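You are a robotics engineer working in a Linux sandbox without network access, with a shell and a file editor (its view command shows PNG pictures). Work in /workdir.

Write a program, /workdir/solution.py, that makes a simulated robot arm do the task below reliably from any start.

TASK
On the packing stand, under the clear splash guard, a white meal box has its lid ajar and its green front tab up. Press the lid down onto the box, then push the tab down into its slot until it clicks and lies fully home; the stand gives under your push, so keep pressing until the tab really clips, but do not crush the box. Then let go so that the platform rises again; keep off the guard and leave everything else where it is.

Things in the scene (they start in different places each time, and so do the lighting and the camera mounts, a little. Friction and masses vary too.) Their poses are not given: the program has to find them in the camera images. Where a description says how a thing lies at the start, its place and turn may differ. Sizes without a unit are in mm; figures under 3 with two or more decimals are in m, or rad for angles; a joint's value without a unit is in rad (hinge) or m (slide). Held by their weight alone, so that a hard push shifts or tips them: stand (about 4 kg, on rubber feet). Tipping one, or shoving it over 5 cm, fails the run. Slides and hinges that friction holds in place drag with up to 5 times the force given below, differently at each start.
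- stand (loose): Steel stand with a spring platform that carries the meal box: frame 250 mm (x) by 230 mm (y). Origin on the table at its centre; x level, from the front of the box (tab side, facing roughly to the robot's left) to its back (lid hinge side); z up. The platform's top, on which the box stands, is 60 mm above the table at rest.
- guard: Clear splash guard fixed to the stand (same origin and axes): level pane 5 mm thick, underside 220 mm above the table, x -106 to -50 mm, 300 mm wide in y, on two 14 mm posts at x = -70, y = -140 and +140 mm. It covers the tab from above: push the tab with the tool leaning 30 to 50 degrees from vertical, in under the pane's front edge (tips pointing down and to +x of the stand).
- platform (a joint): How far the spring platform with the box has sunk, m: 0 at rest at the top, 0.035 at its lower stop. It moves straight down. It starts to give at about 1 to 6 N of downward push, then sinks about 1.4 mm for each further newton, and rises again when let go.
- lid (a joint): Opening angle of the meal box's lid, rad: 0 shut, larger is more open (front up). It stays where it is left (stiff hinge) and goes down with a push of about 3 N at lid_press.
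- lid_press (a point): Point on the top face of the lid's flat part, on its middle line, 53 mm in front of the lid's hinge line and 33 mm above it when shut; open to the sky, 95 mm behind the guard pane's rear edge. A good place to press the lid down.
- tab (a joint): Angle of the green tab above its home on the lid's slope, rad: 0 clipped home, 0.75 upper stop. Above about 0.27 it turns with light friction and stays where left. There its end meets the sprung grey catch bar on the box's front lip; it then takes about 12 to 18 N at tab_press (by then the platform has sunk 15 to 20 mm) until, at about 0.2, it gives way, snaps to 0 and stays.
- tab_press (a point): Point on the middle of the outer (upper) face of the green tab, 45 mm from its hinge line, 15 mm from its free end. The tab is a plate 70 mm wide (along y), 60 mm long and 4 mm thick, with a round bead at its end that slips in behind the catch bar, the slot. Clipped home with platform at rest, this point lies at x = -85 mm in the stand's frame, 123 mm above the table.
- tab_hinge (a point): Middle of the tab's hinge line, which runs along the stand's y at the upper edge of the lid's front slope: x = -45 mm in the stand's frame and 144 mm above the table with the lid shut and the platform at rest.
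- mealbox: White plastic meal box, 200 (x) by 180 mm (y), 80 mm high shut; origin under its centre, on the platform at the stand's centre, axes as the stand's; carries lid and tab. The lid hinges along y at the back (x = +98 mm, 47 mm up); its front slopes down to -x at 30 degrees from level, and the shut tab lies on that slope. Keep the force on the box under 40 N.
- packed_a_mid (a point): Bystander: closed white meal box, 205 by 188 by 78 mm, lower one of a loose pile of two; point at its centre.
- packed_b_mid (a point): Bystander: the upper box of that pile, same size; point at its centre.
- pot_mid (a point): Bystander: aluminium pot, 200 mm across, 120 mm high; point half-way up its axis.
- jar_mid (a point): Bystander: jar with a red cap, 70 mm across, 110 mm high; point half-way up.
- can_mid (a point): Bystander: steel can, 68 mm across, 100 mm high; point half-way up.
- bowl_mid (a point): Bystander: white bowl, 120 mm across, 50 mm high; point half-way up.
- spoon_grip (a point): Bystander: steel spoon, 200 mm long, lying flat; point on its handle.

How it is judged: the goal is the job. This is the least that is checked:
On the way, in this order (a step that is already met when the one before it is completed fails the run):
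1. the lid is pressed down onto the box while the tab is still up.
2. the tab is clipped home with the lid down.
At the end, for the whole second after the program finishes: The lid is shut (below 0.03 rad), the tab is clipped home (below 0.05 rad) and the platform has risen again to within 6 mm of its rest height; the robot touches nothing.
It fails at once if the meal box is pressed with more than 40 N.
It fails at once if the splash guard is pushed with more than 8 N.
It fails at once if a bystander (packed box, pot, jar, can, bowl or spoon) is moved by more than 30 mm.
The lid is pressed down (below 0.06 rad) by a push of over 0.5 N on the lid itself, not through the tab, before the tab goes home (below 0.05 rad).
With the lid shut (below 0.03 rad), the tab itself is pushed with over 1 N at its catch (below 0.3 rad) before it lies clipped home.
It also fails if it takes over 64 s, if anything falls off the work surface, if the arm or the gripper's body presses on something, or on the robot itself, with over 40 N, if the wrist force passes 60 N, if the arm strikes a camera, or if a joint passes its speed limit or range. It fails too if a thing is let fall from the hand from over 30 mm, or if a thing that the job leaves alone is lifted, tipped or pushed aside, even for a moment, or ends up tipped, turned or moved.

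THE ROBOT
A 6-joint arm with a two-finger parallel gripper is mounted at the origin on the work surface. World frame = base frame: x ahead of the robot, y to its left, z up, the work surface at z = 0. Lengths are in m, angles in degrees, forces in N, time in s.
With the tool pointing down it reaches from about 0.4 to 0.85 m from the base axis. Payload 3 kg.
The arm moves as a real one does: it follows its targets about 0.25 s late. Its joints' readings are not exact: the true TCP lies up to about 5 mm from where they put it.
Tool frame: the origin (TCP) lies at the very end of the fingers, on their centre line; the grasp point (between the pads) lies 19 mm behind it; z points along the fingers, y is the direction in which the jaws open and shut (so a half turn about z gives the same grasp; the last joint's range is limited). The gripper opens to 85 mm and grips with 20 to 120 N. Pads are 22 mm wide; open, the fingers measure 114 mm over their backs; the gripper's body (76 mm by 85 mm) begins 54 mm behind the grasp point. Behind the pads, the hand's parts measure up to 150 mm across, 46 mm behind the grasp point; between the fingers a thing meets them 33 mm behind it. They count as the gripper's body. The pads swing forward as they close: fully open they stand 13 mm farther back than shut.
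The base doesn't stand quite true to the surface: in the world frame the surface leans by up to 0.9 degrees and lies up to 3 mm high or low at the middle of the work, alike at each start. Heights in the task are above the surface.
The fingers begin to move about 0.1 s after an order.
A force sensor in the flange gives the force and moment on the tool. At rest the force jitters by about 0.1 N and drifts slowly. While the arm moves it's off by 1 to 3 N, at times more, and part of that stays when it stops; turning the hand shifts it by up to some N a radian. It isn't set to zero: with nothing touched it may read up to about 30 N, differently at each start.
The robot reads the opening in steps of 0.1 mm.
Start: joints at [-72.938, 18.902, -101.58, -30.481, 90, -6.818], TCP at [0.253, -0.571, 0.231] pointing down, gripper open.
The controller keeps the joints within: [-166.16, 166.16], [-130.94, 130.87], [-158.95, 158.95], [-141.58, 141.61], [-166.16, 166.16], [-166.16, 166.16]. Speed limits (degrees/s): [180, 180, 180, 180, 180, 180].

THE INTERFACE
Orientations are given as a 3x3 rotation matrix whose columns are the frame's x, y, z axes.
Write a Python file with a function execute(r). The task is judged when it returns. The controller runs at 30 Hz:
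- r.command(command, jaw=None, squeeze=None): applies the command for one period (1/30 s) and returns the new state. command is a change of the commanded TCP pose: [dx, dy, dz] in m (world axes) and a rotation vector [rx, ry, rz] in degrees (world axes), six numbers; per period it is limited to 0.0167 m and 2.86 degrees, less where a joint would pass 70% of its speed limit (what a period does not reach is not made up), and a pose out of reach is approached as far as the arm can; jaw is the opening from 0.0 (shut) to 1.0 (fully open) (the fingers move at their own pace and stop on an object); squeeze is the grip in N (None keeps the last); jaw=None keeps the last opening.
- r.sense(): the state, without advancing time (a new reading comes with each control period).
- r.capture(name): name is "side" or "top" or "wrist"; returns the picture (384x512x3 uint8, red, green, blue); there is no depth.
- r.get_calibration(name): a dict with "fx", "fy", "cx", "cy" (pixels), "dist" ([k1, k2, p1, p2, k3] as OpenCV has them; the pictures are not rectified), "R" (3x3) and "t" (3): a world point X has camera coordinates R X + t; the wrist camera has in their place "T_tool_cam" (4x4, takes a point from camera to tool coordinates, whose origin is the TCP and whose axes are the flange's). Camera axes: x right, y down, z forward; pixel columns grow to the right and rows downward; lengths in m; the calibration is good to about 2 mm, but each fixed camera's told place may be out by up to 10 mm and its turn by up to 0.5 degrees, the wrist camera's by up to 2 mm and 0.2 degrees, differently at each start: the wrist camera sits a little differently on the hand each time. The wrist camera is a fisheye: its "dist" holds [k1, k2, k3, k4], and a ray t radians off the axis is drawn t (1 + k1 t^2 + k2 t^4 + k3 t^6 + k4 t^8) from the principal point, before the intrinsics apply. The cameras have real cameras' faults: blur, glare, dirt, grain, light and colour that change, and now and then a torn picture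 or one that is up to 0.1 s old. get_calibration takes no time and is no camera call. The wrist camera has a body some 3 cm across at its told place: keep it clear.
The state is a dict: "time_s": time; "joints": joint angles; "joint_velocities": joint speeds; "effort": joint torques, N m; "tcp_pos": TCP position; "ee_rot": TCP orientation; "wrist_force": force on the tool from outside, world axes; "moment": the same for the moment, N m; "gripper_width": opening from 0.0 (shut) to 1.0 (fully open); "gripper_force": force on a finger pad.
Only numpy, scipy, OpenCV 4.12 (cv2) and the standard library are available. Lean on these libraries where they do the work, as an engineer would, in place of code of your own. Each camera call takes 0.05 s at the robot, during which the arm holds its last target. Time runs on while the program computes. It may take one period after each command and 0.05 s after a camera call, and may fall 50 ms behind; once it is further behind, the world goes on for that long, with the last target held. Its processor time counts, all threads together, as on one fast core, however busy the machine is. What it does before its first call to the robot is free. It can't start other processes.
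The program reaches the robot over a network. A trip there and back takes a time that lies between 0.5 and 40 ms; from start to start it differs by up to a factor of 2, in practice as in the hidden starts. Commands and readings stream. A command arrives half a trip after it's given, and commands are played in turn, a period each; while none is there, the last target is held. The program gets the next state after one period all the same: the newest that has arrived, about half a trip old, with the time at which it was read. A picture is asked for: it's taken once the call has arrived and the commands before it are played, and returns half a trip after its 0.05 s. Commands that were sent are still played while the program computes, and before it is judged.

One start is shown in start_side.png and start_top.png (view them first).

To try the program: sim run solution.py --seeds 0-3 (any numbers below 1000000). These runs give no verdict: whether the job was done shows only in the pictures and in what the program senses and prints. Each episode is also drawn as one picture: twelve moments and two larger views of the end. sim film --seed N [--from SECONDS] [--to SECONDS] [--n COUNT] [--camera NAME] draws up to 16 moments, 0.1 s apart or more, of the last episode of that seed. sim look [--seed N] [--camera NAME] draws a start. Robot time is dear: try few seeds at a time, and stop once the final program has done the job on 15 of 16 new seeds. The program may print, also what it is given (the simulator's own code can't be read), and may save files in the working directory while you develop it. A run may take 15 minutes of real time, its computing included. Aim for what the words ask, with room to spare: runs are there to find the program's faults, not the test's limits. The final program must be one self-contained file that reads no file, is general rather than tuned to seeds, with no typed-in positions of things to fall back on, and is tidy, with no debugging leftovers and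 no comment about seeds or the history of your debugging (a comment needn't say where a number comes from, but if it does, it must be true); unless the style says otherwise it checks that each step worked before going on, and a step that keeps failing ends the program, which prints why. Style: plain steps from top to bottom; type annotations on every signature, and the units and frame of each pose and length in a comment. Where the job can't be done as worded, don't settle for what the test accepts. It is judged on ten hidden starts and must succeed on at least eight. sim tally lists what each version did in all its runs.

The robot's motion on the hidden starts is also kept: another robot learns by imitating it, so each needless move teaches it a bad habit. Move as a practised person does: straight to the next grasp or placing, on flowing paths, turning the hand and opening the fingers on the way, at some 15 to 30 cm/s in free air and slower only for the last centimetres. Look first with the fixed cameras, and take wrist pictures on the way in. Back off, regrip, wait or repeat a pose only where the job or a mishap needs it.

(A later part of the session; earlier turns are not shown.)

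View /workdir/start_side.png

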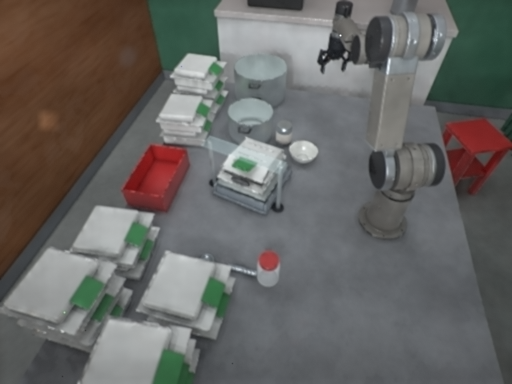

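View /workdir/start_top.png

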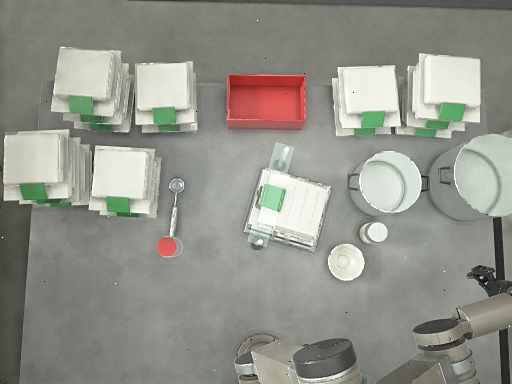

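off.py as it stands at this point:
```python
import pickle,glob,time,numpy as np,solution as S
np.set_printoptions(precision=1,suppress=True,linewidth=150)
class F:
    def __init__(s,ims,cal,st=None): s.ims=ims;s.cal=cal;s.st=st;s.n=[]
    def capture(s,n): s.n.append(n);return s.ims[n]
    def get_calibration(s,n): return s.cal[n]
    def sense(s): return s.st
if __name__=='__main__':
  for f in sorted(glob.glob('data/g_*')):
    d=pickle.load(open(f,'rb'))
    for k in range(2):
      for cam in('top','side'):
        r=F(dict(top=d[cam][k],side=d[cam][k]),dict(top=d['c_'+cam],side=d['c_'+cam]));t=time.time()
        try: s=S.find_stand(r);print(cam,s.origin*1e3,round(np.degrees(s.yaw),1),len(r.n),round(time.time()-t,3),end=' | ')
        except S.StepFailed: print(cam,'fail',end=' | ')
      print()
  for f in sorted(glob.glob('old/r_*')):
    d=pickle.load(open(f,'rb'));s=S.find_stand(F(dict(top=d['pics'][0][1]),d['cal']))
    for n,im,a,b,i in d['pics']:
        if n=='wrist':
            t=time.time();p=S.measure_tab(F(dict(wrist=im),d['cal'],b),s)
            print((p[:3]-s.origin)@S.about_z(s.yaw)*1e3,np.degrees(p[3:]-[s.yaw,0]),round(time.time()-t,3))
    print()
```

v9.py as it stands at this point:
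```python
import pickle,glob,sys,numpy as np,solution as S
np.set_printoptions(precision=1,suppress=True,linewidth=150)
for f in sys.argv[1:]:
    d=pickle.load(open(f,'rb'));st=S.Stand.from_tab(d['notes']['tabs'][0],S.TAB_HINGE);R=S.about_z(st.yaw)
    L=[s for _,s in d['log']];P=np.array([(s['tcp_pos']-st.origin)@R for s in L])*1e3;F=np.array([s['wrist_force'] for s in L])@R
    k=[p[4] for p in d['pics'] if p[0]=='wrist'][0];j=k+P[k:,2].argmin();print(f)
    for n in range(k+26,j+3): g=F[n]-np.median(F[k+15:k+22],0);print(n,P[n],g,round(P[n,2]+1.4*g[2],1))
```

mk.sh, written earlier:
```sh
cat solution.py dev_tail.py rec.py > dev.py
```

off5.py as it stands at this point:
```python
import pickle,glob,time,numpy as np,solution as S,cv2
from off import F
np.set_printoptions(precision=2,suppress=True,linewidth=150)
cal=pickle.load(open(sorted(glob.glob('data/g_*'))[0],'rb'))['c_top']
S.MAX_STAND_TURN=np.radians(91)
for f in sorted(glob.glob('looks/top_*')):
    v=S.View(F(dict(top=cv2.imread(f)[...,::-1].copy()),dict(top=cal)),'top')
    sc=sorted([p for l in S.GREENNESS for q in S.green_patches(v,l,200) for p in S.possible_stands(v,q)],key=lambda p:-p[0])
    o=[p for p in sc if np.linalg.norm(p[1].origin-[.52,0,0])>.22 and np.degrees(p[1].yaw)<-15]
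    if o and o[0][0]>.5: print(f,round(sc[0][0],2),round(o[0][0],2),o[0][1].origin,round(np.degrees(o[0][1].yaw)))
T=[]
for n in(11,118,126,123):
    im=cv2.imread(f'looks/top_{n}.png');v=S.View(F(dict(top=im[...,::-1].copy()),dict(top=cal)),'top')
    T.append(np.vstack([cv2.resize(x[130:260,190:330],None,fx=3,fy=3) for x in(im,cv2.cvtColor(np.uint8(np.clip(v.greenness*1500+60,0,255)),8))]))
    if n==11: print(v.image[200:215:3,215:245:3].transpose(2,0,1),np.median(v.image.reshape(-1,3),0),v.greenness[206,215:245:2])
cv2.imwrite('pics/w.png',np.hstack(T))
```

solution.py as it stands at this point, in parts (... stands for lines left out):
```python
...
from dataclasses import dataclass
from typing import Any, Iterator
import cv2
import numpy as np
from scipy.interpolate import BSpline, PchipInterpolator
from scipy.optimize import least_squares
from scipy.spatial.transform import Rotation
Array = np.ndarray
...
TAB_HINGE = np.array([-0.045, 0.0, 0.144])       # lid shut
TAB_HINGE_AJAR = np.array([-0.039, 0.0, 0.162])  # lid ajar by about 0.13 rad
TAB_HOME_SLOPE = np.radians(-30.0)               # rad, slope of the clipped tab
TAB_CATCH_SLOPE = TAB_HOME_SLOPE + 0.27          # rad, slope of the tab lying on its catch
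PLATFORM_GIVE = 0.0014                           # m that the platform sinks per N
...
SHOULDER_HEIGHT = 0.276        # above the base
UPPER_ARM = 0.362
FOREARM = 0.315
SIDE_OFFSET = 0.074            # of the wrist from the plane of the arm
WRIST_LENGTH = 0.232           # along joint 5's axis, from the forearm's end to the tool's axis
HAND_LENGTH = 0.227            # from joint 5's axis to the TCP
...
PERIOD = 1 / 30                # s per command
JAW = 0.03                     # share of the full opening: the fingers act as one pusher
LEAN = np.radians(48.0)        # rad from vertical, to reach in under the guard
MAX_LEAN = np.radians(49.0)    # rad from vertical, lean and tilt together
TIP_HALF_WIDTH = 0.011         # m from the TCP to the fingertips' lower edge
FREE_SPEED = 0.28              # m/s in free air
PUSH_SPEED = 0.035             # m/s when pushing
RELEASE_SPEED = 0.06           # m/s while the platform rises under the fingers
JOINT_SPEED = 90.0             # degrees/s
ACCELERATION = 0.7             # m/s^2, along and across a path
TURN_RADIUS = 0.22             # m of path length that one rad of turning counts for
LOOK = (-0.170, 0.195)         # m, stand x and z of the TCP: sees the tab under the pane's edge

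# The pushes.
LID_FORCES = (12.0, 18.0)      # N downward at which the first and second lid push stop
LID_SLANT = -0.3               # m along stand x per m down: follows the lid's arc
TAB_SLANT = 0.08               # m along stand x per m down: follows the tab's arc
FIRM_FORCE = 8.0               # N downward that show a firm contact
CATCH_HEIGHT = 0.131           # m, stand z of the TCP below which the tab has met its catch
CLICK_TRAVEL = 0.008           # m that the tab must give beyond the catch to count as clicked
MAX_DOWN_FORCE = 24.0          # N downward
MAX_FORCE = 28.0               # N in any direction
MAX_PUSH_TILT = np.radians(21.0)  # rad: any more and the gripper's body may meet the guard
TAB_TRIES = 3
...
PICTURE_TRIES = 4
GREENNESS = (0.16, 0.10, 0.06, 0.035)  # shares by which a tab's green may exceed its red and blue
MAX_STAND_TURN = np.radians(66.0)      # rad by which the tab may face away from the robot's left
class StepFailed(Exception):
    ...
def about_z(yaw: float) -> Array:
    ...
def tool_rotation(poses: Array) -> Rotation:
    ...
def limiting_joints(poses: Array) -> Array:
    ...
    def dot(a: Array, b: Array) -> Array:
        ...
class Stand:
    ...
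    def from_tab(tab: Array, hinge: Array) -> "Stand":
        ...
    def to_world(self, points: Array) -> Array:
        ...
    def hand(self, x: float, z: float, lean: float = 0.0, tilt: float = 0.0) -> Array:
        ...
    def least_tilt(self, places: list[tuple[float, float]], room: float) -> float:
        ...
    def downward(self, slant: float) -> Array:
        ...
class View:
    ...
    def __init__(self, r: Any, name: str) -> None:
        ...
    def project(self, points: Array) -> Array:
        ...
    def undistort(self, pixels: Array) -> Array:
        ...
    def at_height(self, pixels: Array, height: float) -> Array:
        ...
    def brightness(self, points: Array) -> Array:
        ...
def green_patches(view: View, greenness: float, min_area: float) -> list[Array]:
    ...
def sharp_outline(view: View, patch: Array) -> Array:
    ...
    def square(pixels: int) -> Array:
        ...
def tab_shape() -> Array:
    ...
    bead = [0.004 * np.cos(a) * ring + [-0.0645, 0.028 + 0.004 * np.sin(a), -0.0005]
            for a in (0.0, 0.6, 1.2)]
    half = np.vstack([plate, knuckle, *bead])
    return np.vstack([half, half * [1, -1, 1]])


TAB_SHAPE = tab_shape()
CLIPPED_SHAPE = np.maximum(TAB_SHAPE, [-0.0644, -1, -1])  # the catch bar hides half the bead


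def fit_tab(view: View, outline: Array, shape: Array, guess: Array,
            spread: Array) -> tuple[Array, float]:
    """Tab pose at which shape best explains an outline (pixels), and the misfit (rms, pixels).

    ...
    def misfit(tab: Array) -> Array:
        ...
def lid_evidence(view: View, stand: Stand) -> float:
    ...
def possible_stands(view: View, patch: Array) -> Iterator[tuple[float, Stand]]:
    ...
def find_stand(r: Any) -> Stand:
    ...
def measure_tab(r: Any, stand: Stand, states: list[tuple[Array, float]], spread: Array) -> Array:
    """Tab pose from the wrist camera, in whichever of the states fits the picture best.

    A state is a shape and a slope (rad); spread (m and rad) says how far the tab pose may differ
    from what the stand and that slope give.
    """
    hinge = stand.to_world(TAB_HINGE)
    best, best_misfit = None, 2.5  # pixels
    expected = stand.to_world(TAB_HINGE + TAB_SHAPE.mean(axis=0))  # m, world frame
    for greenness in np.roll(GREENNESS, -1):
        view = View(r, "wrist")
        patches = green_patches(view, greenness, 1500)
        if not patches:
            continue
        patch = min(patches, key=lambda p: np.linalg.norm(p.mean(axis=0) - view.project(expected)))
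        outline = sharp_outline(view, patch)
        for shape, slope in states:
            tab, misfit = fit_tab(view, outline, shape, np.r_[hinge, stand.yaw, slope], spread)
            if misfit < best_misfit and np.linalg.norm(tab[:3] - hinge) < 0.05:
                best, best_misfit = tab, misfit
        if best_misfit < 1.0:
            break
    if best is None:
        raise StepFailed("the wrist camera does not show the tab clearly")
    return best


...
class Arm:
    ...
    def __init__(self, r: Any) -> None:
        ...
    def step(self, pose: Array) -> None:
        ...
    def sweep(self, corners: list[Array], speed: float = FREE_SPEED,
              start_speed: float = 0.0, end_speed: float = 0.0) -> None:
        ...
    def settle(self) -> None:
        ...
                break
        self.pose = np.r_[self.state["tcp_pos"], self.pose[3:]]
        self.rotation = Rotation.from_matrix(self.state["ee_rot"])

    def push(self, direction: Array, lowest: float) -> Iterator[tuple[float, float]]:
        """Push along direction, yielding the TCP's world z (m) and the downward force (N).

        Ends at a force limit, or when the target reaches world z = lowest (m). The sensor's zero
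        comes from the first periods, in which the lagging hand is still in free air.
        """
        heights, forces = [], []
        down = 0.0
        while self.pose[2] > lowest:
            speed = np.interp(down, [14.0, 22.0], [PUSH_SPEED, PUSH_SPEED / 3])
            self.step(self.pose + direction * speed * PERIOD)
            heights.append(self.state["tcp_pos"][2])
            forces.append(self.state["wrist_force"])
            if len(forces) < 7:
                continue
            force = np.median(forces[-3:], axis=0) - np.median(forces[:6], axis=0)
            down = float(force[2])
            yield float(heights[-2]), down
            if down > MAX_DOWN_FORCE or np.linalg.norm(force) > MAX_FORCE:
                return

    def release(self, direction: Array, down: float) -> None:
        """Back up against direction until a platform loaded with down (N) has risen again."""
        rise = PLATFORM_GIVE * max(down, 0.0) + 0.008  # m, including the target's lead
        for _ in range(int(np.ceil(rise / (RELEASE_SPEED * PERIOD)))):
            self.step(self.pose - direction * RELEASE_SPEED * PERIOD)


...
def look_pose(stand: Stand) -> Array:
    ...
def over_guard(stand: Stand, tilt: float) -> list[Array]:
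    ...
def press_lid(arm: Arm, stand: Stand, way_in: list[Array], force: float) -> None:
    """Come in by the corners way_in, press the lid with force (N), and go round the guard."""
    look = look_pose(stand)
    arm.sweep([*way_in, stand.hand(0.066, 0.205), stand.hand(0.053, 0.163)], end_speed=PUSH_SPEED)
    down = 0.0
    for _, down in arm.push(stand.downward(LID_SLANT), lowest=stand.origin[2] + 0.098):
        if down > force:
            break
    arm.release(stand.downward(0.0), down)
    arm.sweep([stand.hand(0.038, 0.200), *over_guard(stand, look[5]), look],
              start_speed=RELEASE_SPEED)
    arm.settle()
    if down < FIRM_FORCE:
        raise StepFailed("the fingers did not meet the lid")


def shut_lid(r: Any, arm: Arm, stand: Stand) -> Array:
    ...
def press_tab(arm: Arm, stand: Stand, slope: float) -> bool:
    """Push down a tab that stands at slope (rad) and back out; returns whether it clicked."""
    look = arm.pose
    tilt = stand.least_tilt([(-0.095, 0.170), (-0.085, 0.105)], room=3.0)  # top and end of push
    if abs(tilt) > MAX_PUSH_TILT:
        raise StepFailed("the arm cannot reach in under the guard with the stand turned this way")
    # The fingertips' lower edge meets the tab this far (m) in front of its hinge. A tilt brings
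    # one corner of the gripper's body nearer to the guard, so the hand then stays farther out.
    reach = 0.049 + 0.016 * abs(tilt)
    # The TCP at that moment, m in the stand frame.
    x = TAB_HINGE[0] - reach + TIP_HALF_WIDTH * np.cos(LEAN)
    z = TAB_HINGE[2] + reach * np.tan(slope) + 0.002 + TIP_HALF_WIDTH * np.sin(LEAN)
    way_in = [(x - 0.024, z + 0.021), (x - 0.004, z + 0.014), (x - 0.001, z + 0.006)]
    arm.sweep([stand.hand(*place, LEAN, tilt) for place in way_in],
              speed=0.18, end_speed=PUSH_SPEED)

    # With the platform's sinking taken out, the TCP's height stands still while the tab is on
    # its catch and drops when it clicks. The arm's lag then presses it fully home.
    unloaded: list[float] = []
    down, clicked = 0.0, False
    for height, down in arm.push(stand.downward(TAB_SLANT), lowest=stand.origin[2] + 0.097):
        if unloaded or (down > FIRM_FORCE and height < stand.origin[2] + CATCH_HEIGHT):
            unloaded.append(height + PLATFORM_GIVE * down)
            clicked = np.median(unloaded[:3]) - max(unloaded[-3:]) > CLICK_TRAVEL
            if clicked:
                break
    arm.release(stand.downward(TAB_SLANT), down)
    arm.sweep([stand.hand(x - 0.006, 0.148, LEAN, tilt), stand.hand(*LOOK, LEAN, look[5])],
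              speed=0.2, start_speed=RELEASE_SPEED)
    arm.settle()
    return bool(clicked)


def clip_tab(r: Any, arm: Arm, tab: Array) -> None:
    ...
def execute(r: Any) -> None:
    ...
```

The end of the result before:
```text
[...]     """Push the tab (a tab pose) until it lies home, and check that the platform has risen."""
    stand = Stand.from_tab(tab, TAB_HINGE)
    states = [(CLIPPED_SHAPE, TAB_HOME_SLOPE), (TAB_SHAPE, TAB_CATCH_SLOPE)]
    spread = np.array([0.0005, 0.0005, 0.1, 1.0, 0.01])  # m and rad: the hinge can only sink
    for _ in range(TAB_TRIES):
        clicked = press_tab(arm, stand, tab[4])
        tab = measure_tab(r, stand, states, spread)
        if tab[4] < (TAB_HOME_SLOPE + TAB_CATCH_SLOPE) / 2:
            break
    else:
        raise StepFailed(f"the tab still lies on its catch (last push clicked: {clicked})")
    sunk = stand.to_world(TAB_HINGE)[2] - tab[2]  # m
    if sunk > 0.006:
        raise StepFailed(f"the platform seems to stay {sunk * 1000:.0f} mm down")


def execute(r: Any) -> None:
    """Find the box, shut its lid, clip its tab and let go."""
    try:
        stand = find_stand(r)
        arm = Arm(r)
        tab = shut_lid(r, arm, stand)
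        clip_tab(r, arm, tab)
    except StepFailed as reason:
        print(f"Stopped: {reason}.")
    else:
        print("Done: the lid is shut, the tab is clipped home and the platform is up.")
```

```bash
cd /workdir; cat > v15.py <<'E'
import pickle,glob,sys,numpy as np,solution as S
np.set_printoptions(precision=1,suppress=True,linewidth=150)
d=pickle.load(open(sorted(glob.glob('data/r_*'))[-1],'rb'));st=S.Stand.from_tab(d['notes']['tabs'][1],S.TAB_HINGE);R=S.about_z(st.yaw)
L=[s for _,s in d['log']];P=np.array([(s['tcp_pos']-st.origin)@R for s in L])*1e3;F=np.array([s['wrist_force'] for s in L])@R
K=[p[4] for p in d['pics'] if p[0]=='wrist'];k=K[2];j=k+P[k:,2].argmin()
for n in range(k+22,j+12): g=F[n]-np.median(F[k+15:k+22],0);print(n,P[n],g,round(P[n,2]+1.4*g[2],1))
i=K[0]+P[K[0]:K[1],2].argmin();print('lid',np.linalg.norm(F[i-20:i+20]-F[i-45],axis=1).max())
E
python3 v15.py
```

```text
490 [-122.8   -1.5  167.8] [ 1.1  1.7 -0.3] 167.3
491 [-117.9   -1.7  165.4] [ 0.5  1.6 -0.6] 164.5
492 [-113.6   -1.7  163.1] [ 0.9 -0.  -0.1] 163.0
493 [-109.5   -1.5  160.9] [0.9 0.7 0.3] 161.4
494 [-105.6   -1.4  158.8] [ 2.  -0.1  0.9] 159.9
495 [-102.2   -1.4  156.6] [1.5 0.5 1. ] 158.0
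496 [-99.2  -1.5 154.6] [ 2.  0. -0.] 154.5
497 [-96.7  -1.5 152.7] [0.9 0.6 0.5] 153.4
498 [-94.6  -1.6 151. ] [ 1.1  0.2 -0.5] 150.3
499 [-93.1  -1.6 149.4] [ 2.1 -0.3 -0.7] 148.5
500 [-92.   -1.5 148. ] [ 1.1  0.2 -0. ] 147.9
501 [-91.2  -1.4 146.7] [1.6 1.3 0.5] 147.3
502 [-90.6  -1.3 145.5] [ 1.4  0.5 -0.5] 144.8
503 [-90.1  -1.2 144.3] [ 1.3 -0.   0.1] 144.4
504 [-89.7  -1.2 143.2] [ 2.   0.4 -0.7] 142.3
505 [-89.4  -1.1 142.1] [ 0.6  0.2 -0.6] 141.2
506 [-89.1  -1.  141. ] [ 0.9 -0.2 -0.2] 140.7
507 [-88.9  -1.  139.8] [ 1.  -0.3 -0.1] 139.7
508 [-88.8  -1.  138.8] [ 1.  -0.1  4.9] 145.7
509 [-88.8  -0.9 137.9] [ 0.3 -2.   3.3] 142.6
510 [-88.7  -0.8 137.1] [-0.5 -2.   4.2] 143.0
511 [-88.8  -0.8 136.3] [ 0.5 -1.9  5.3] 143.7
512 [-88.8  -0.9 135.4] [ 1.3 -2.   5.5] 143.2
513 [-88.8  -0.8 134.7] [ 1.  -2.5  6. ] 143.0
514 [-88.8  -0.7 133.9] [ 0.7 -2.9  5.9] 142.1
515 [-88.7  -0.7 133.1] [ 0.3 -3.2  7.2] 143.2
516 [-88.7  -0.7 132.4] [-0.2 -2.9  7.3] 142.6
517 [-88.8  -0.6 131.7] [ 0.2 -3.   8.2] 143.2
518 [-88.7  -0.6 131. ] [ 0.3 -3.9  8.2] 142.5
519 [-88.7  -0.5 130.3] [ 0.7 -4.7  8.9] 142.8
520 [-88.7  -0.5 129.6] [ 1.2 -4.3  9.6] 143.1
521 [-88.7  -0.5 129. ] [ 1.7 -4.8  9.7] 142.5
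522 [-88.8  -0.5 128.2] [ 2.  -6.   9.8] 142.0
523 [-88.7  -0.4 127.6] [ 1.7 -6.6 10.6] 142.4
524 [-88.8  -0.3 126.8] [ 2.5 -6.5 12.2] 143.9
525 [-88.8  -0.3 125.8] [ 2.1 -7.  11.7] 142.2
526 [-88.7  -0.3 124.7] [ 1.4 -6.2 12.9] 142.7
527 [-88.7  -0.3 123.5] [ 0.9 -6.5 14.3] 143.5
528 [-88.7  -0.3 122.4] [ 0.5 -6.5 15. ] 143.5
529 [-88.6  -0.3 121.3] [ 0.9 -6.2 15.7] 143.2
530 [-88.5  -0.3 120.2] [ 1.6 -6.  15.5] 141.8
531 [-88.4  -0.3 119. ] [ 1.6 -7.  16. ] 141.4
532 [-88.4  -0.3 117.9] [ 2.6 -7.6 15.7] 139.9
533 [-88.2  -0.3 116.7] [ 4.7 -6.4 16. ] 139.1
534 [-87.9  -0.3 115.5] [ 7.  -6.  15.2] 136.7
535 [-87.6  -0.2 114.2] [ 5.3 -2.6  9.8] 127.9
536 [-87.4  -0.1 112.8] [ 5.7 -1.9 21.5] 143.0
537 [-87.6   0.2 112.1] [-1.9 -2.4  6.4] 121.0
538 [-87.7   0.3 111. ] [ 1.4 -3.3 13.2] 129.5
539 [-87.6   0.2 110. ] [-0.1 -2.5 13.9] 129.4
540 [-87.7   0.2 109.1] [ 0.1 -2.5 13.8] 128.3
541 [-87.6   0.2 108.4] [ 0.  -2.1 14.1] 128.1
542 [-87.6   0.2 108.2] [-0.2 -2.1 13.9] 127.7
543 [-87.6   0.2 108.2] [ 0.1 -2.3 15.3] 129.7
544 [-87.6   0.2 108.2] [-0.  -2.5 14.6] 128.7
545 [-87.6   0.2 108.2] [ 0.  -2.3 14.6] 128.7
546 [-87.6   0.2 108.3] [ 0.5 -2.7 14.7] 128.8
547 [-87.5   0.1 108.2] [-2.7 -1.2 15.1] 129.3
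548 [-87.2  -0.2 108.5] [-7.6  0.6 12.5] 126.0
549 [-87.2  -0.2 109.2] [-7.9  1.5 12.9] 127.3
550 [-87.2  -0.2 110.1] [-9.   1.9 12.9] 128.2
551 [-87.1  -0.2 111. ] [-10.7   1.6  12.5] 128.6
552 [-87.1  -0.3 112.2] [-11.    1.2  10.4] 126.7
553 [-87.1  -0.3 113.7] [-10.7   1.3   9.5] 127.1
lid 32.69071615419608
```

```bash
cd /workdir; cat >> v15.py <<'E'
c=np.array([c for c,_ in d['log']]);z=L[k-1]['tcp_pos'][2]+np.cumsum(c[k:,2]);print('origin',st.origin*1e3)
for n in range(k+28,j+2): print(n,round((z[n-k]-st.origin[2])*1e3,1),round(P[n,2],1),round(c[n,2]*3e4),end=' | ')
E
python3 v15.py | tail -2
```

```text
origin [566.1  25.3   0.1]
496 142.5 154.6 -35 | 497 141.4 152.7 -35 | 498 140.2 151.0 -35 | 499 139.0 149.4 -35 | 500 137.9 148.0 -35 | 501 136.7 146.7 -35 | 502 135.5 145.5 -35 | 503 134.4 144.3 -35 | 504 133.2 143.2 -35 | 505 132.0 142.1 -35 | 506 130.9 141.0 -35 | 507 129.7 139.8 -35 | 508 128.5 138.8 -35 | 509 127.4 137.9 -35 | 510 126.2 137.1 -35 | 511 125.0 136.3 -35 | 512 123.9 135.4 -35 | 513 122.7 134.7 -35 | 514 121.5 133.9 -35 | 515 120.4 133.1 -35 | 516 119.2 132.4 -35 | 517 118.0 131.7 -35 | 518 116.9 131.0 -35 | 519 115.7 130.3 -35 | 520 114.5 129.6 -35 | 521 113.4 129.0 -35 | 522 112.2 128.2 -35 | 523 111.0 127.6 -35 | 524 109.9 126.8 -35 | 525 108.7 125.8 -35 | 526 107.5 124.7 -35 | 527 106.4 123.5 -35 | 528 105.2 122.4 -35 | 529 104.0 121.3 -35 | 530 102.9 120.2 -33 | 531 101.9 119.0 -32 | 532 100.8 117.9 -31 | 533 99.8 116.7 -31 | 534 98.8 115.5 -30 | 535 97.7 114.2 -31 | 536 96.6 112.8 -33 | 537 98.6 112.1 60 | 538 100.6 111.0 60 | 539 102.6 110.0 60 | 540 104.6 109.1 60 | 541 106.6 108.4 60 | 542 108.6 108.2 60 | 543 110.6 108.2 60 |
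```

```bash
cd /workdir; python3 - <<'E'
s=open('solution.py').read()
def R(a,b):
    global s
    assert s.count(a)==1,a
    s=s.replace(a,b)
R('''        Ends at a force limit, or when the target reaches world z = lowest (m). The sensor's zero
        comes from the first periods, in which the lagging hand is still in free air.
''','''        Ends at a force limit, or when the TCP reaches world z = lowest (m); the arm yields under
        load, so its target may have to go well below that. The sensor's zero comes from the first
        periods, in which the lagging hand is still in free air.
''')
R("while self.pose[2] > lowest:",'while self.state["tcp_pos"][2] > lowest and self.pose[2] > lowest - 0.025:')
R('''        rise = PLATFORM_GIVE * max(down, 0.0) + 0.008  # m, including the target's lead
''','''        lead = self.state["tcp_pos"][2] - self.pose[2]  # m by which the target lies below the TCP
        rise = lead + PLATFORM_GIVE * max(down, 0.0)    # m
''')
R("stand.origin[2] + 0.098","stand.origin[2] + 0.108")
R("stand.origin[2] + 0.097","stand.origin[2] + 0.100")
R("(12.0, 18.0)","(12.0, 16.0)")
R('''    for greenness in np.roll(GREENNESS, -1):
''','''    for greenness in GREENNESS[1:] + GREENNESS[:1]:  # a new picture and threshold for each try
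''')
R("CLIPPED_SHAPE = np.maximum(TAB_SHAPE, [-0.0644, -1, -1])  # the catch bar hides half the bead","CLIPPED_SHAPE = np.maximum(TAB_SHAPE, [-0.0645, -1, -1])  # m: the catch bar hides half the bead")
open('solution.py','w').write(s)
E
sh mk.sh; sim run dev.py --seeds 12,128,120,134 | grep -v -e drawn -e pkl; python3 an.py 4
python3 - <<'E'
import glob,cv2,os,numpy as np,pickle
T=[]
for n in (128,120,134):
    f=max(glob.glob(f'pics/film_*_{n}.png'),key=os.path.getmtime);im=cv2.imread(f)
    T.append(np.hstack([cv2.resize(cv2.imread(f'looks/top_{n}.png'),(600,450)),im[675:,600:],im[675:,:600]]))
cv2.imwrite('pics/f.png',np.vstack(T))
E
```

View /workdir/pics/f.png

```text
seed 12: ran (13.07 s, 0.05 s of it while the program computed)
  peaks (forces smoothed over 0.04 s; joint_speed as a share of its limit): {'wrist_N': 21.39, 'joint_speed': 0.47}
  printed:
    stand [0.565 0.037 0.   ] -129.3
       misfit 0.29
    tab [ 9.7  7.1 -0.3] [ 0.9 -3.9]
    clicked True
       misfit 0.51
       misfit 1.83
    tab [-0.3  0.1 -0. ] [  0.5 -30.1]
    Done: the lid is shut, the tab is clipped home and the platform is up.
seed 128: ran (13.34 s)
  peaks (forces smoothed over 0.04 s; joint_speed as a share of its limit): {'wrist_N': 23.33, 'joint_speed': 0.48}
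  printed:
    stand [0.524 0.108 0.   ] -118.8
       misfit 0.45
    tab [ 8.8 -3.9 -1.4] [-0.9  7.6]
    clicked True
       misfit 0.48
       misfit 1.46
    tab [-0.3 -0.4  0.8] [ -0.6 -30. ]
    Done: the lid is shut, the tab is clipped home and the platform is up.
seed 120: ran (13.36 s)
  peaks (forces smoothed over 0.04 s; joint_speed as a share of its limit): {'wrist_N': 30.15, 'joint_speed': 0.38}
  printed:
    stand [0.516 0.096 0.   ] -99.5
       misfit 0.90
    tab [-5.1 -3.4 -8.2] [-3.  -1.3]
    clicked False
       misfit 0.53
       misfit 1.24
    tab [ 0.  -0.7  5.8] [ -0.7 -30. ]
    Done: the lid is shut, the tab is clipped home and the platform is up.
seed 134: ran (12.87 s)
  peaks (forces smoothed over 0.04 s; joint_speed as a share of its limit): {'wrist_N': 19.49, 'joint_speed': 0.26}
  printed:
    stand [0.559 0.084 0.   ] -76.1
       misfit 0.32
    tab [-5.6  5.2 -1.3] [1.1 7.3]
    clicked True
       misfit 0.47
       misfit 1.36
    tab [0.3 0.1 0.3] [ -0.4 -30.2]
    Done: the lid is shut, the tab is clipped home and the platform is up.
4 run
35099627.pkl clear lid/over 40, tab 11 at [-87.6   0.5 140.8] | lid [ 31.8  -7.1 123. ] Fz 16 |F| 23 | tab [-85.3   0.9 107.4] Fz 17 |F| 35 t 11.6
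95726414.pkl clear lid/over 38, tab 11 at [-87.2   0.3 139.8] | lid [ 48.7  -6.9 130.1] Fz 13 |F| 18 | tab [-84.5   1.  112.7] Fz 17 |F| 21 t 11.5
54797086.pkl clear lid/over 43, tab 11 at [-88.1   1.2 142. ] | lid [ 47.2   9.1 131.3] Fz 16 |F| 23 | tab [-85.6   1.9 104.6] Fz 25 |F| 31 t 12.0
21562100.pkl clear lid/over 40, tab 10 at [-86.6   0.7 140.3] | lid [ 31.7   6.2 120.7] Fz 17 |F| 24 | tab [-84.5   0.8 109.4] Fz 16 |F| 19 t 11.9
```

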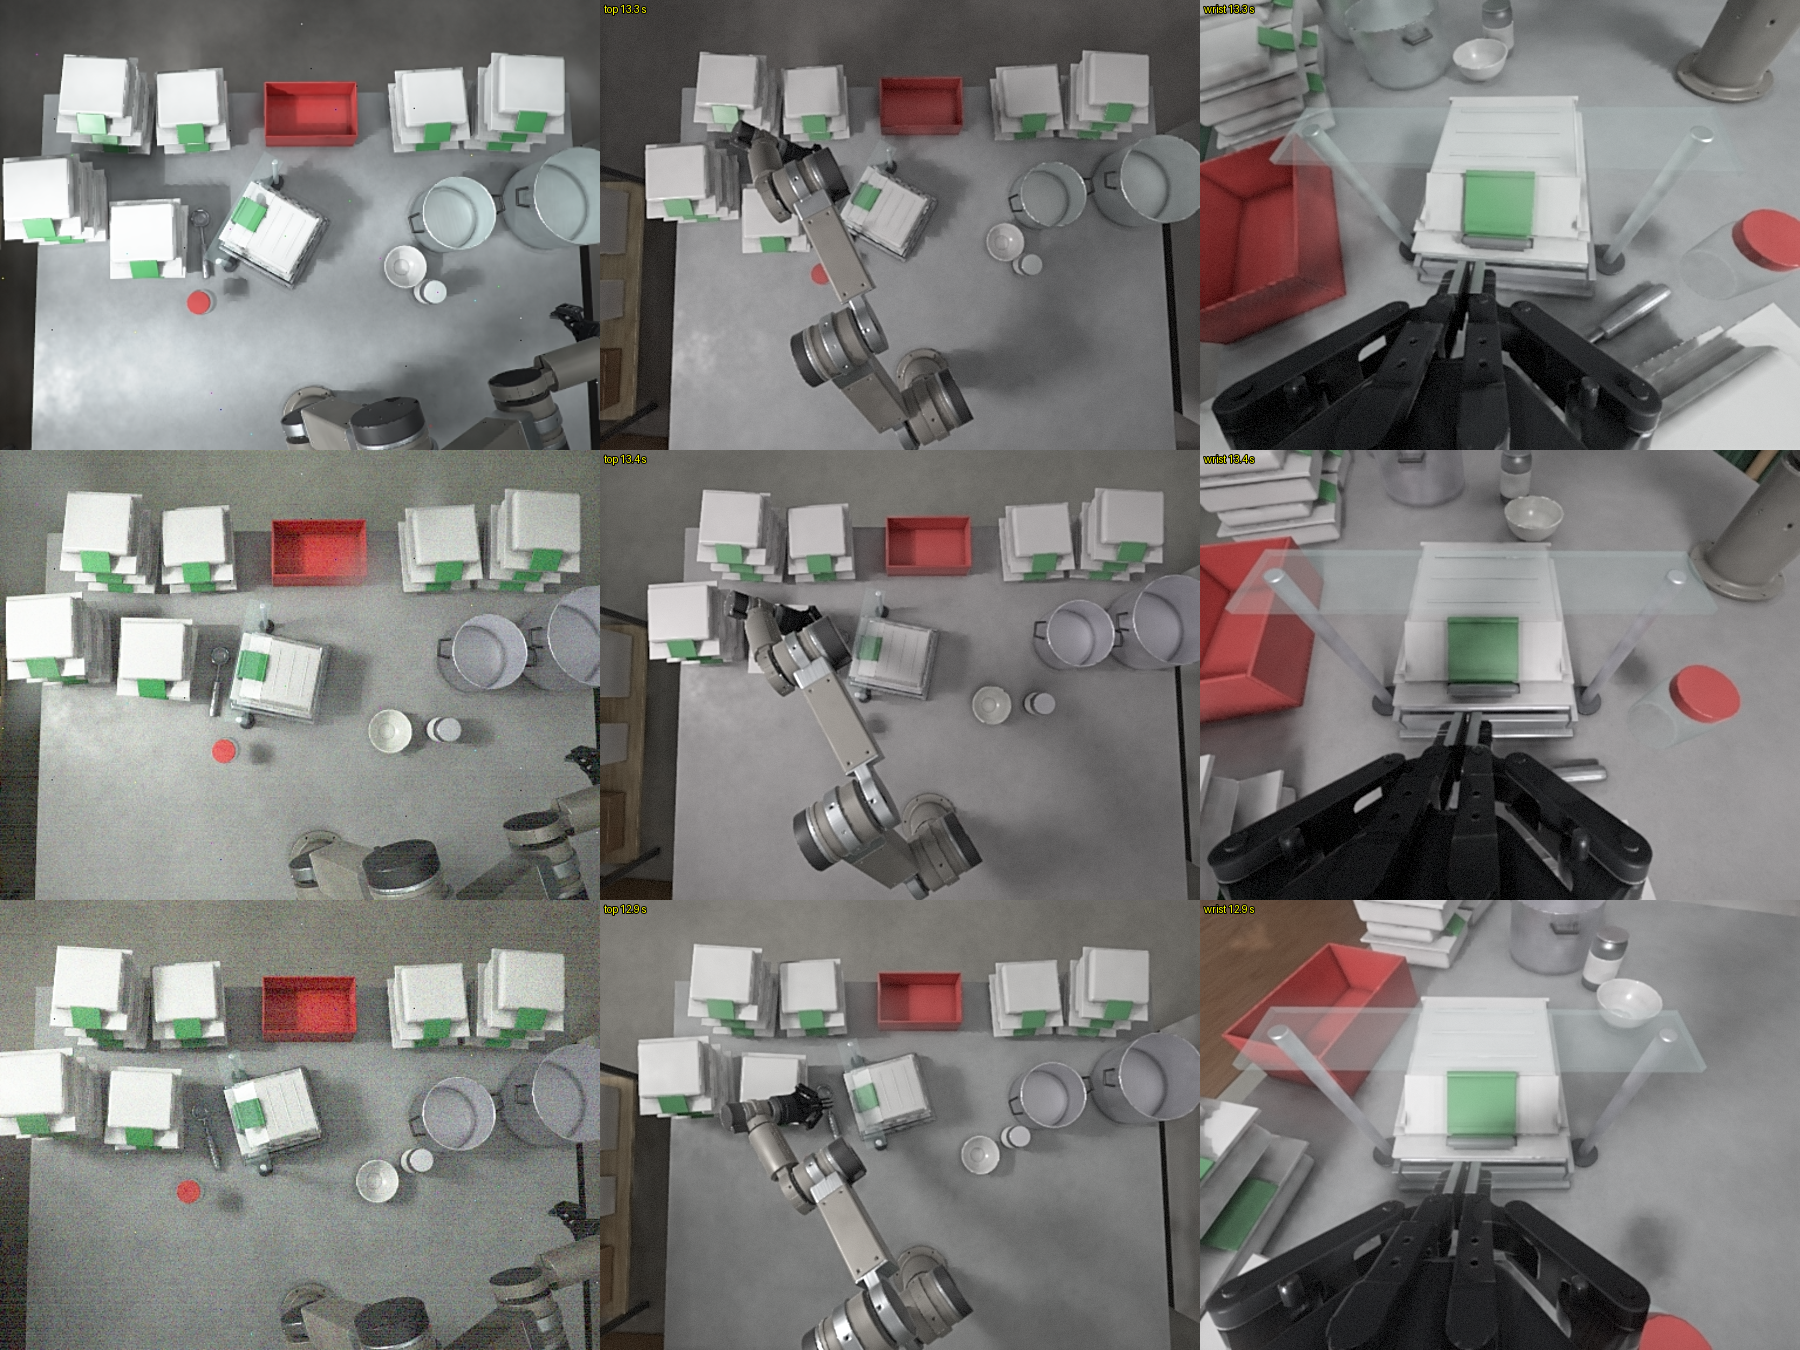

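```bash
cd /workdir; cat > v16.py <<'E'
import pickle,glob,sys,numpy as np,solution as S,cv2
from off import F
np.set_printoptions(precision=1,suppress=True,linewidth=150)
d=pickle.load(open(glob.glob('data/r_*54797086.pkl')[0],'rb'));T=[]
for p,g in zip([p for p in d['pics'] if p[0]=='wrist'],d['notes']['tabs']):
    v=S.View(F(dict(wrist=p[1]),d['cal'],p[3]),'wrist');q=max(S.green_patches(v,.1,1500),key=len);h=S.sharp_outline(v,q)
    big=cv2.resize(p[1][...,::-1],None,fx=2,fy=2);cv2.polylines(big,[np.int32(h*2+.5)],True,(0,0,255));T.append(big)
    print(p[2]['tcp_pos']*1e3,p[3]['tcp_pos']*1e3,[s['tcp_pos']*1e3 for _,s in d['log'][p[4]-4:p[4]]])
cv2.imwrite('pics/w.png',np.hstack(T))
E
python3 v16.py; python3 v9.py data/r_*54797086.pkl | awk 'NR%2==0'
```

View /workdir/pics/w.png

```text
[543.6 262.4 196. ] [543.7 262.6 195.7] [array([543.1, 262. , 196.6]), array([543.3, 262.2, 196.4]), array([543.4, 262.4, 196.1]), array([543.6, 262.4, 196. ])]
[549.  266.9 186.2] [548.8 267.3 186.2] [array([549.3, 265.8, 186.1]), array([549.2, 266.3, 186.1]), array([549.1, 266.6, 186.2]), array([549. , 266.9, 186.2])]
238 [-101.2   -0.5  162.7] [ 0.2  0.2 -1.2] 161.0
240 [-97.2  -0.5 159.4] [-0.   0.7 -0.7] 158.4
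242 [-94.2  -0.3 156.9] [-2.  -0.6  1. ] 158.3
244 [-92.2  -0.  154.7] [-2.  -0.9  1.1] 156.3
246 [-90.6   0.2 152.9] [-2.  -0.4  1.3] 154.7
248 [-89.7   0.4 151.4] [-2.2 -0.7  0.4] 151.9
250 [-89.    0.6 150.3] [-1.9 -1.5  1.1] 151.9
252 [-88.5   0.9 149.2] [-0.9 -2.7  2.6] 152.8
254 [-88.1   1.2 147.1] [-2.1 -3.5  5.7] 155.0
256 [-88.1   1.1 144.4] [-3.2 -2.6  7.3] 154.6
258 [-88.1   1.2 142. ] [-4.1 -2.8  8.6] 154.2
260 [-88.    1.2 139.8] [-3.9 -4.2  9.4] 153.0
262 [-88.    1.2 137.6] [-4.5 -3.5 11. ] 153.0
264 [-87.9   1.3 135.4] [-3.  -4.7 12. ] 152.1
266 [-87.6   1.4 133.1] [-3.2 -5.2 13.1] 151.4
268 [-87.    1.4 130.7] [ 4.1 -5.5 10. ] 144.6
270 [-86.3   1.9 128.5] [-3.4 -4.6  2.9] 132.5
272 [-86.2   1.9 126.1] [-2.6 -4.8 11.4] 142.0
274 [-86.2   1.9 123.9] [-2.9 -4.9 11.6] 140.1
276 [-86.2   1.9 121.7] [-2.1 -4.9 14. ] 141.3
278 [-86.2   1.9 119.4] [-0.7 -4.5 15.6] 141.2
280 [-86.2   1.9 117.2] [-0.7 -5.2 17.1] 141.2
282 [-86.1   2.  115. ] [-2.6 -6.5 18.7] 141.1
284 [-86.    2.1 112.9] [-4.9 -7.  20.1] 141.0
286 [-85.9   2.2 111. ] [-4.3 -7.3 21. ] 140.5
288 [-85.9   2.2 109.3] [-4.6 -8.6 21.9] 139.9
290 [-85.8   2.2 107.8] [-4.9 -7.4 22.5] 139.3
292 [-85.8   2.3 106.6] [-5.3 -8.6 23.9] 140.0
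294 [-85.8   2.3 105.5] [-5.2 -8.2 24.5] 139.8
296 [-85.8   2.3 104.7] [-5.8 -8.9 24.4] 138.8
298 [-85.8   2.3 104.6] [-5.7 -8.7 24.7] 139.3
300 [-85.8   2.3 104.7] [-5.9 -8.8 25.2] 139.9
302 [-85.6   1.9 104.6] [-11.5  -4.5  25.2] 139.8
304 [-85.2   1.4 105.9] [-19.4   1.5  22.8] 137.8
```

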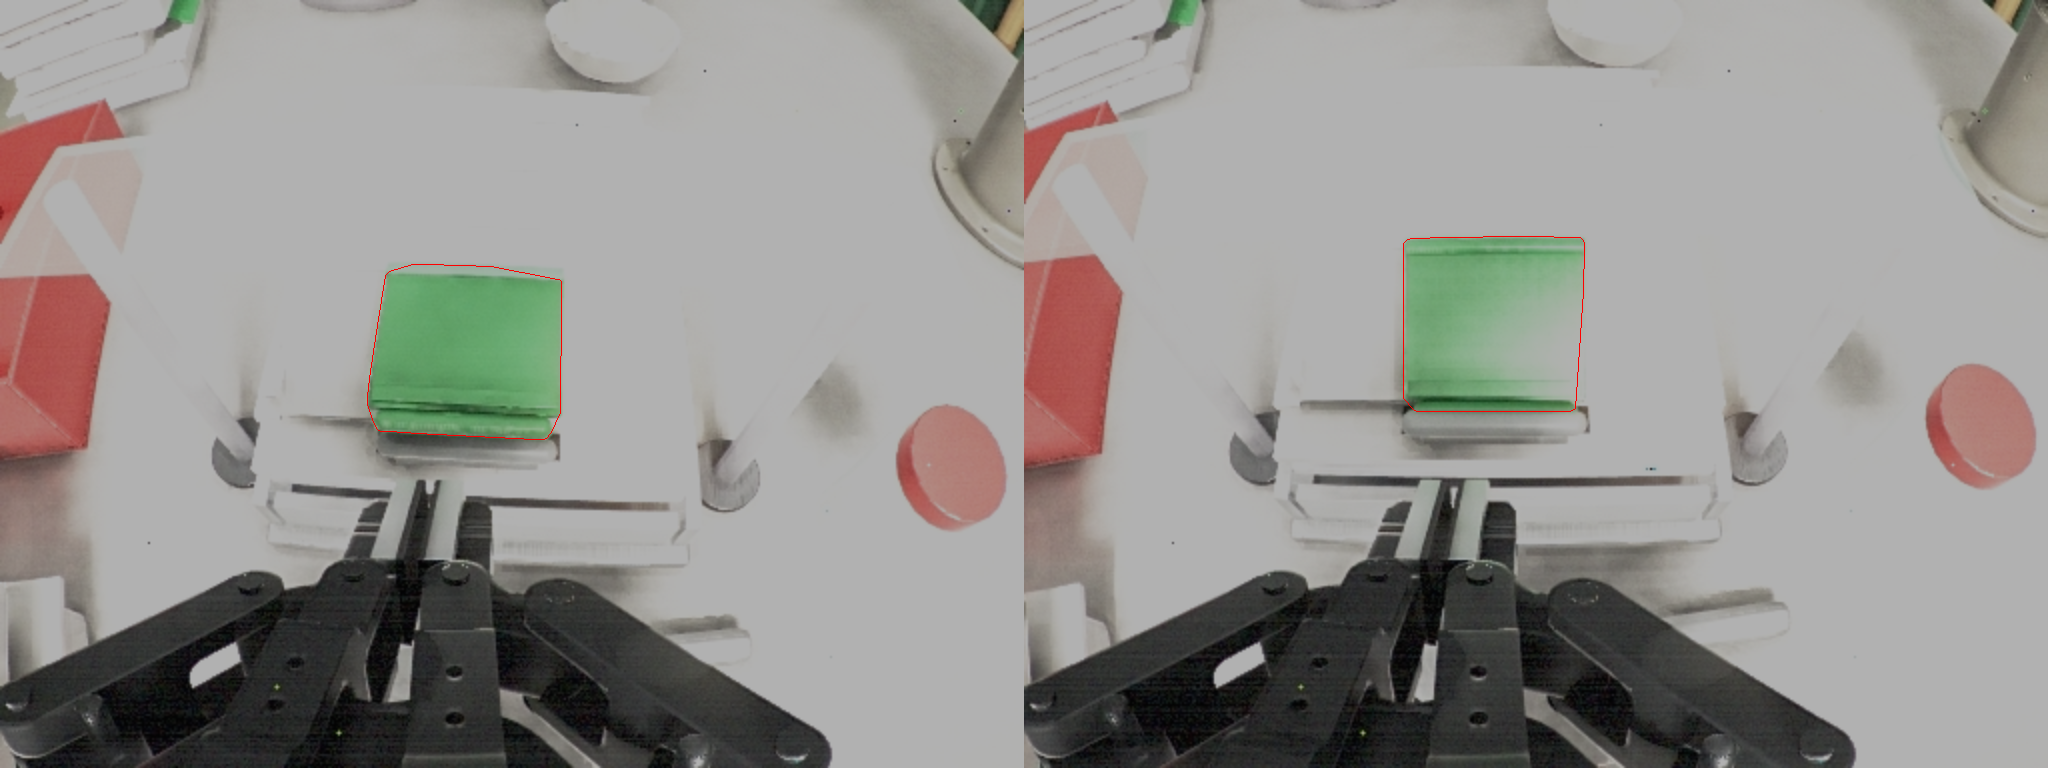

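```bash
cd /workdir; cat > v17.py <<'E'
import pickle,glob,numpy as np,solution as S
from off import F
from scipy.optimize import least_squares as L
np.set_printoptions(precision=1,suppress=True,linewidth=150)
for f in sorted(glob.glob('data/r_*')):
    d=pickle.load(open(f,'rb'));w=[p for p in d['pics'] if p[0]=='wrist']
    if not w: continue
    st=S.Stand(*d['notes']['coarse']);print(f[-12:],end=' ')
    for kw in({},dict(loss='soft_l1',f_scale=.5),dict(loss='cauchy',f_scale=.7)):
        S.least_squares=lambda *a,**k:L(*a,**k,**kw)
        t=S.measure_tab(F(dict(wrist=w[0][1]),d['cal'],w[0][3]),st,[(S.TAB_SHAPE,0.)],np.array([.1,.1,.1,1,1]))
        print((t[:3]-st.origin)@S.about_z(st.yaw)*1e3,np.degrees(t[4:]),end=' | ')
    print()
E
python3 v17.py
```

```text
46978508.pkl [-39.1  -1.7 142.8] [6.1] | [-39.1  -1.7 142.8] [6.2] | [-39.1  -1.7 142.8] [6.2] | 
30943508.pkl [-47.8  -5.9 145. ] [0.4] | [-47.9  -5.9 145.1] [0.4] | [-47.9  -5.9 145.2] [0.4] | 
74858359.pkl [-42.7  -4.2 143. ] [2.3] | [-42.6  -4.2 143. ] [2.1] | [-42.6  -4.1 143. ] [2.1] | 
18130374.pkl [-33.1   4.1 140.8] [7.6] | [-33.2   4.1 140.9] [7.7] | [-33.2   4.  141. ] [7.7] | 
44285795.pkl [-40.4  -5.4 140.7] [3.2] | [-40.4  -5.4 140.8] [3.3] | [-40.4  -5.4 140.8] [3.3] | 
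48976192.pkl [-48.1  -0.7 141.9] [-0.4] | [-48.1  -0.7 141.9] [-0.3] | [-48.1  -0.7 141.9] [-0.3] | 
20614848.pkl [-40.4  -1.8 143.1] [6.4] | [-40.4  -1.8 143.1] [6.4] | [-40.4  -1.8 143.1] [6.4] | 
29432558.pkl [-42.5  -1.7 143.7] [6.9] | [-42.7  -1.8 143.9] [7.2] | [-42.8  -1.8 143.9] [7.2] | 
43126905.pkl [-42.4  -1.7 143.1] [6.7] | [-42.4  -1.7 143.2] [6.6] | [-42.4  -1.7 143.3] [6.6] | 
22416380.pkl [-39.1   5.7 141.6] [-0.4] | [-39.2   5.8 141.7] [-0.4] | [-39.2   5.8 141.7] [-0.4] | 
24944885.pkl [-32.   -4.9 143.8] [-5.1] | [-32.1  -4.8 143.8] [-5.] | [-32.1  -4.8 143.8] [-5.] | 
46888800.pkl [-40.3   1.9 141.3] [3.8] | [-40.4   1.8 141.5] [3.7] | [-40.5   1.7 141.9] [3.7] | 
91190007.pkl [-48.    2.3 143. ] [9.5] | [-48.1   2.3 143. ] [9.5] | [-48.1   2.3 143. ] [9.5] | 
52819624.pkl [-42.6   9.7 144.2] [4.9] | [-42.6  10.  144.2] [4.9] | [-42.5   9.8 144.1] [4.7] | 
09218204.pkl [-49.2   0.8 140.6] [-1.] | [-49.2   0.8 140.5] [-1.1] | [-49.2   0.8 140.5] [-1.1] | 
98145638.pkl [-43.    8.5 140. ] [7.3] | [-42.9   8.6 140. ] [7.3] | [-42.9   8.6 140. ] [7.2] | 
22572642.pkl [-30.7   7.4 158.3] [2.7] | [-30.6   7.3 158.2] [2.5] | [-30.4   7.3 158. ] [2.3] | 
35099627.pkl [-35.3   7.1 143.7] [-3.9] | [-35.2   7.1 143.6] [-4.] | [-35.2   7.1 143.6] [-4.] | 
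95726414.pkl [-50.6   5.2 142.7] [7.3] | [-50.7   5.2 142.7] [7.3] | [-50.7   5.2 142.8] [7.3] | 
54797086.pkl [-50.1  -3.4 135.8] [-1.3] | [-50.3  -3.3 136.1] [-0.9] | [-50.6  -3.  136.6] [-0.8] | 
21562100.pkl [-36.2  -3.9 142.6] [7.6] | [-36.3  -4.  142.7] [7.5] | [-36.3  -4.  142.9] [7.4] |
```

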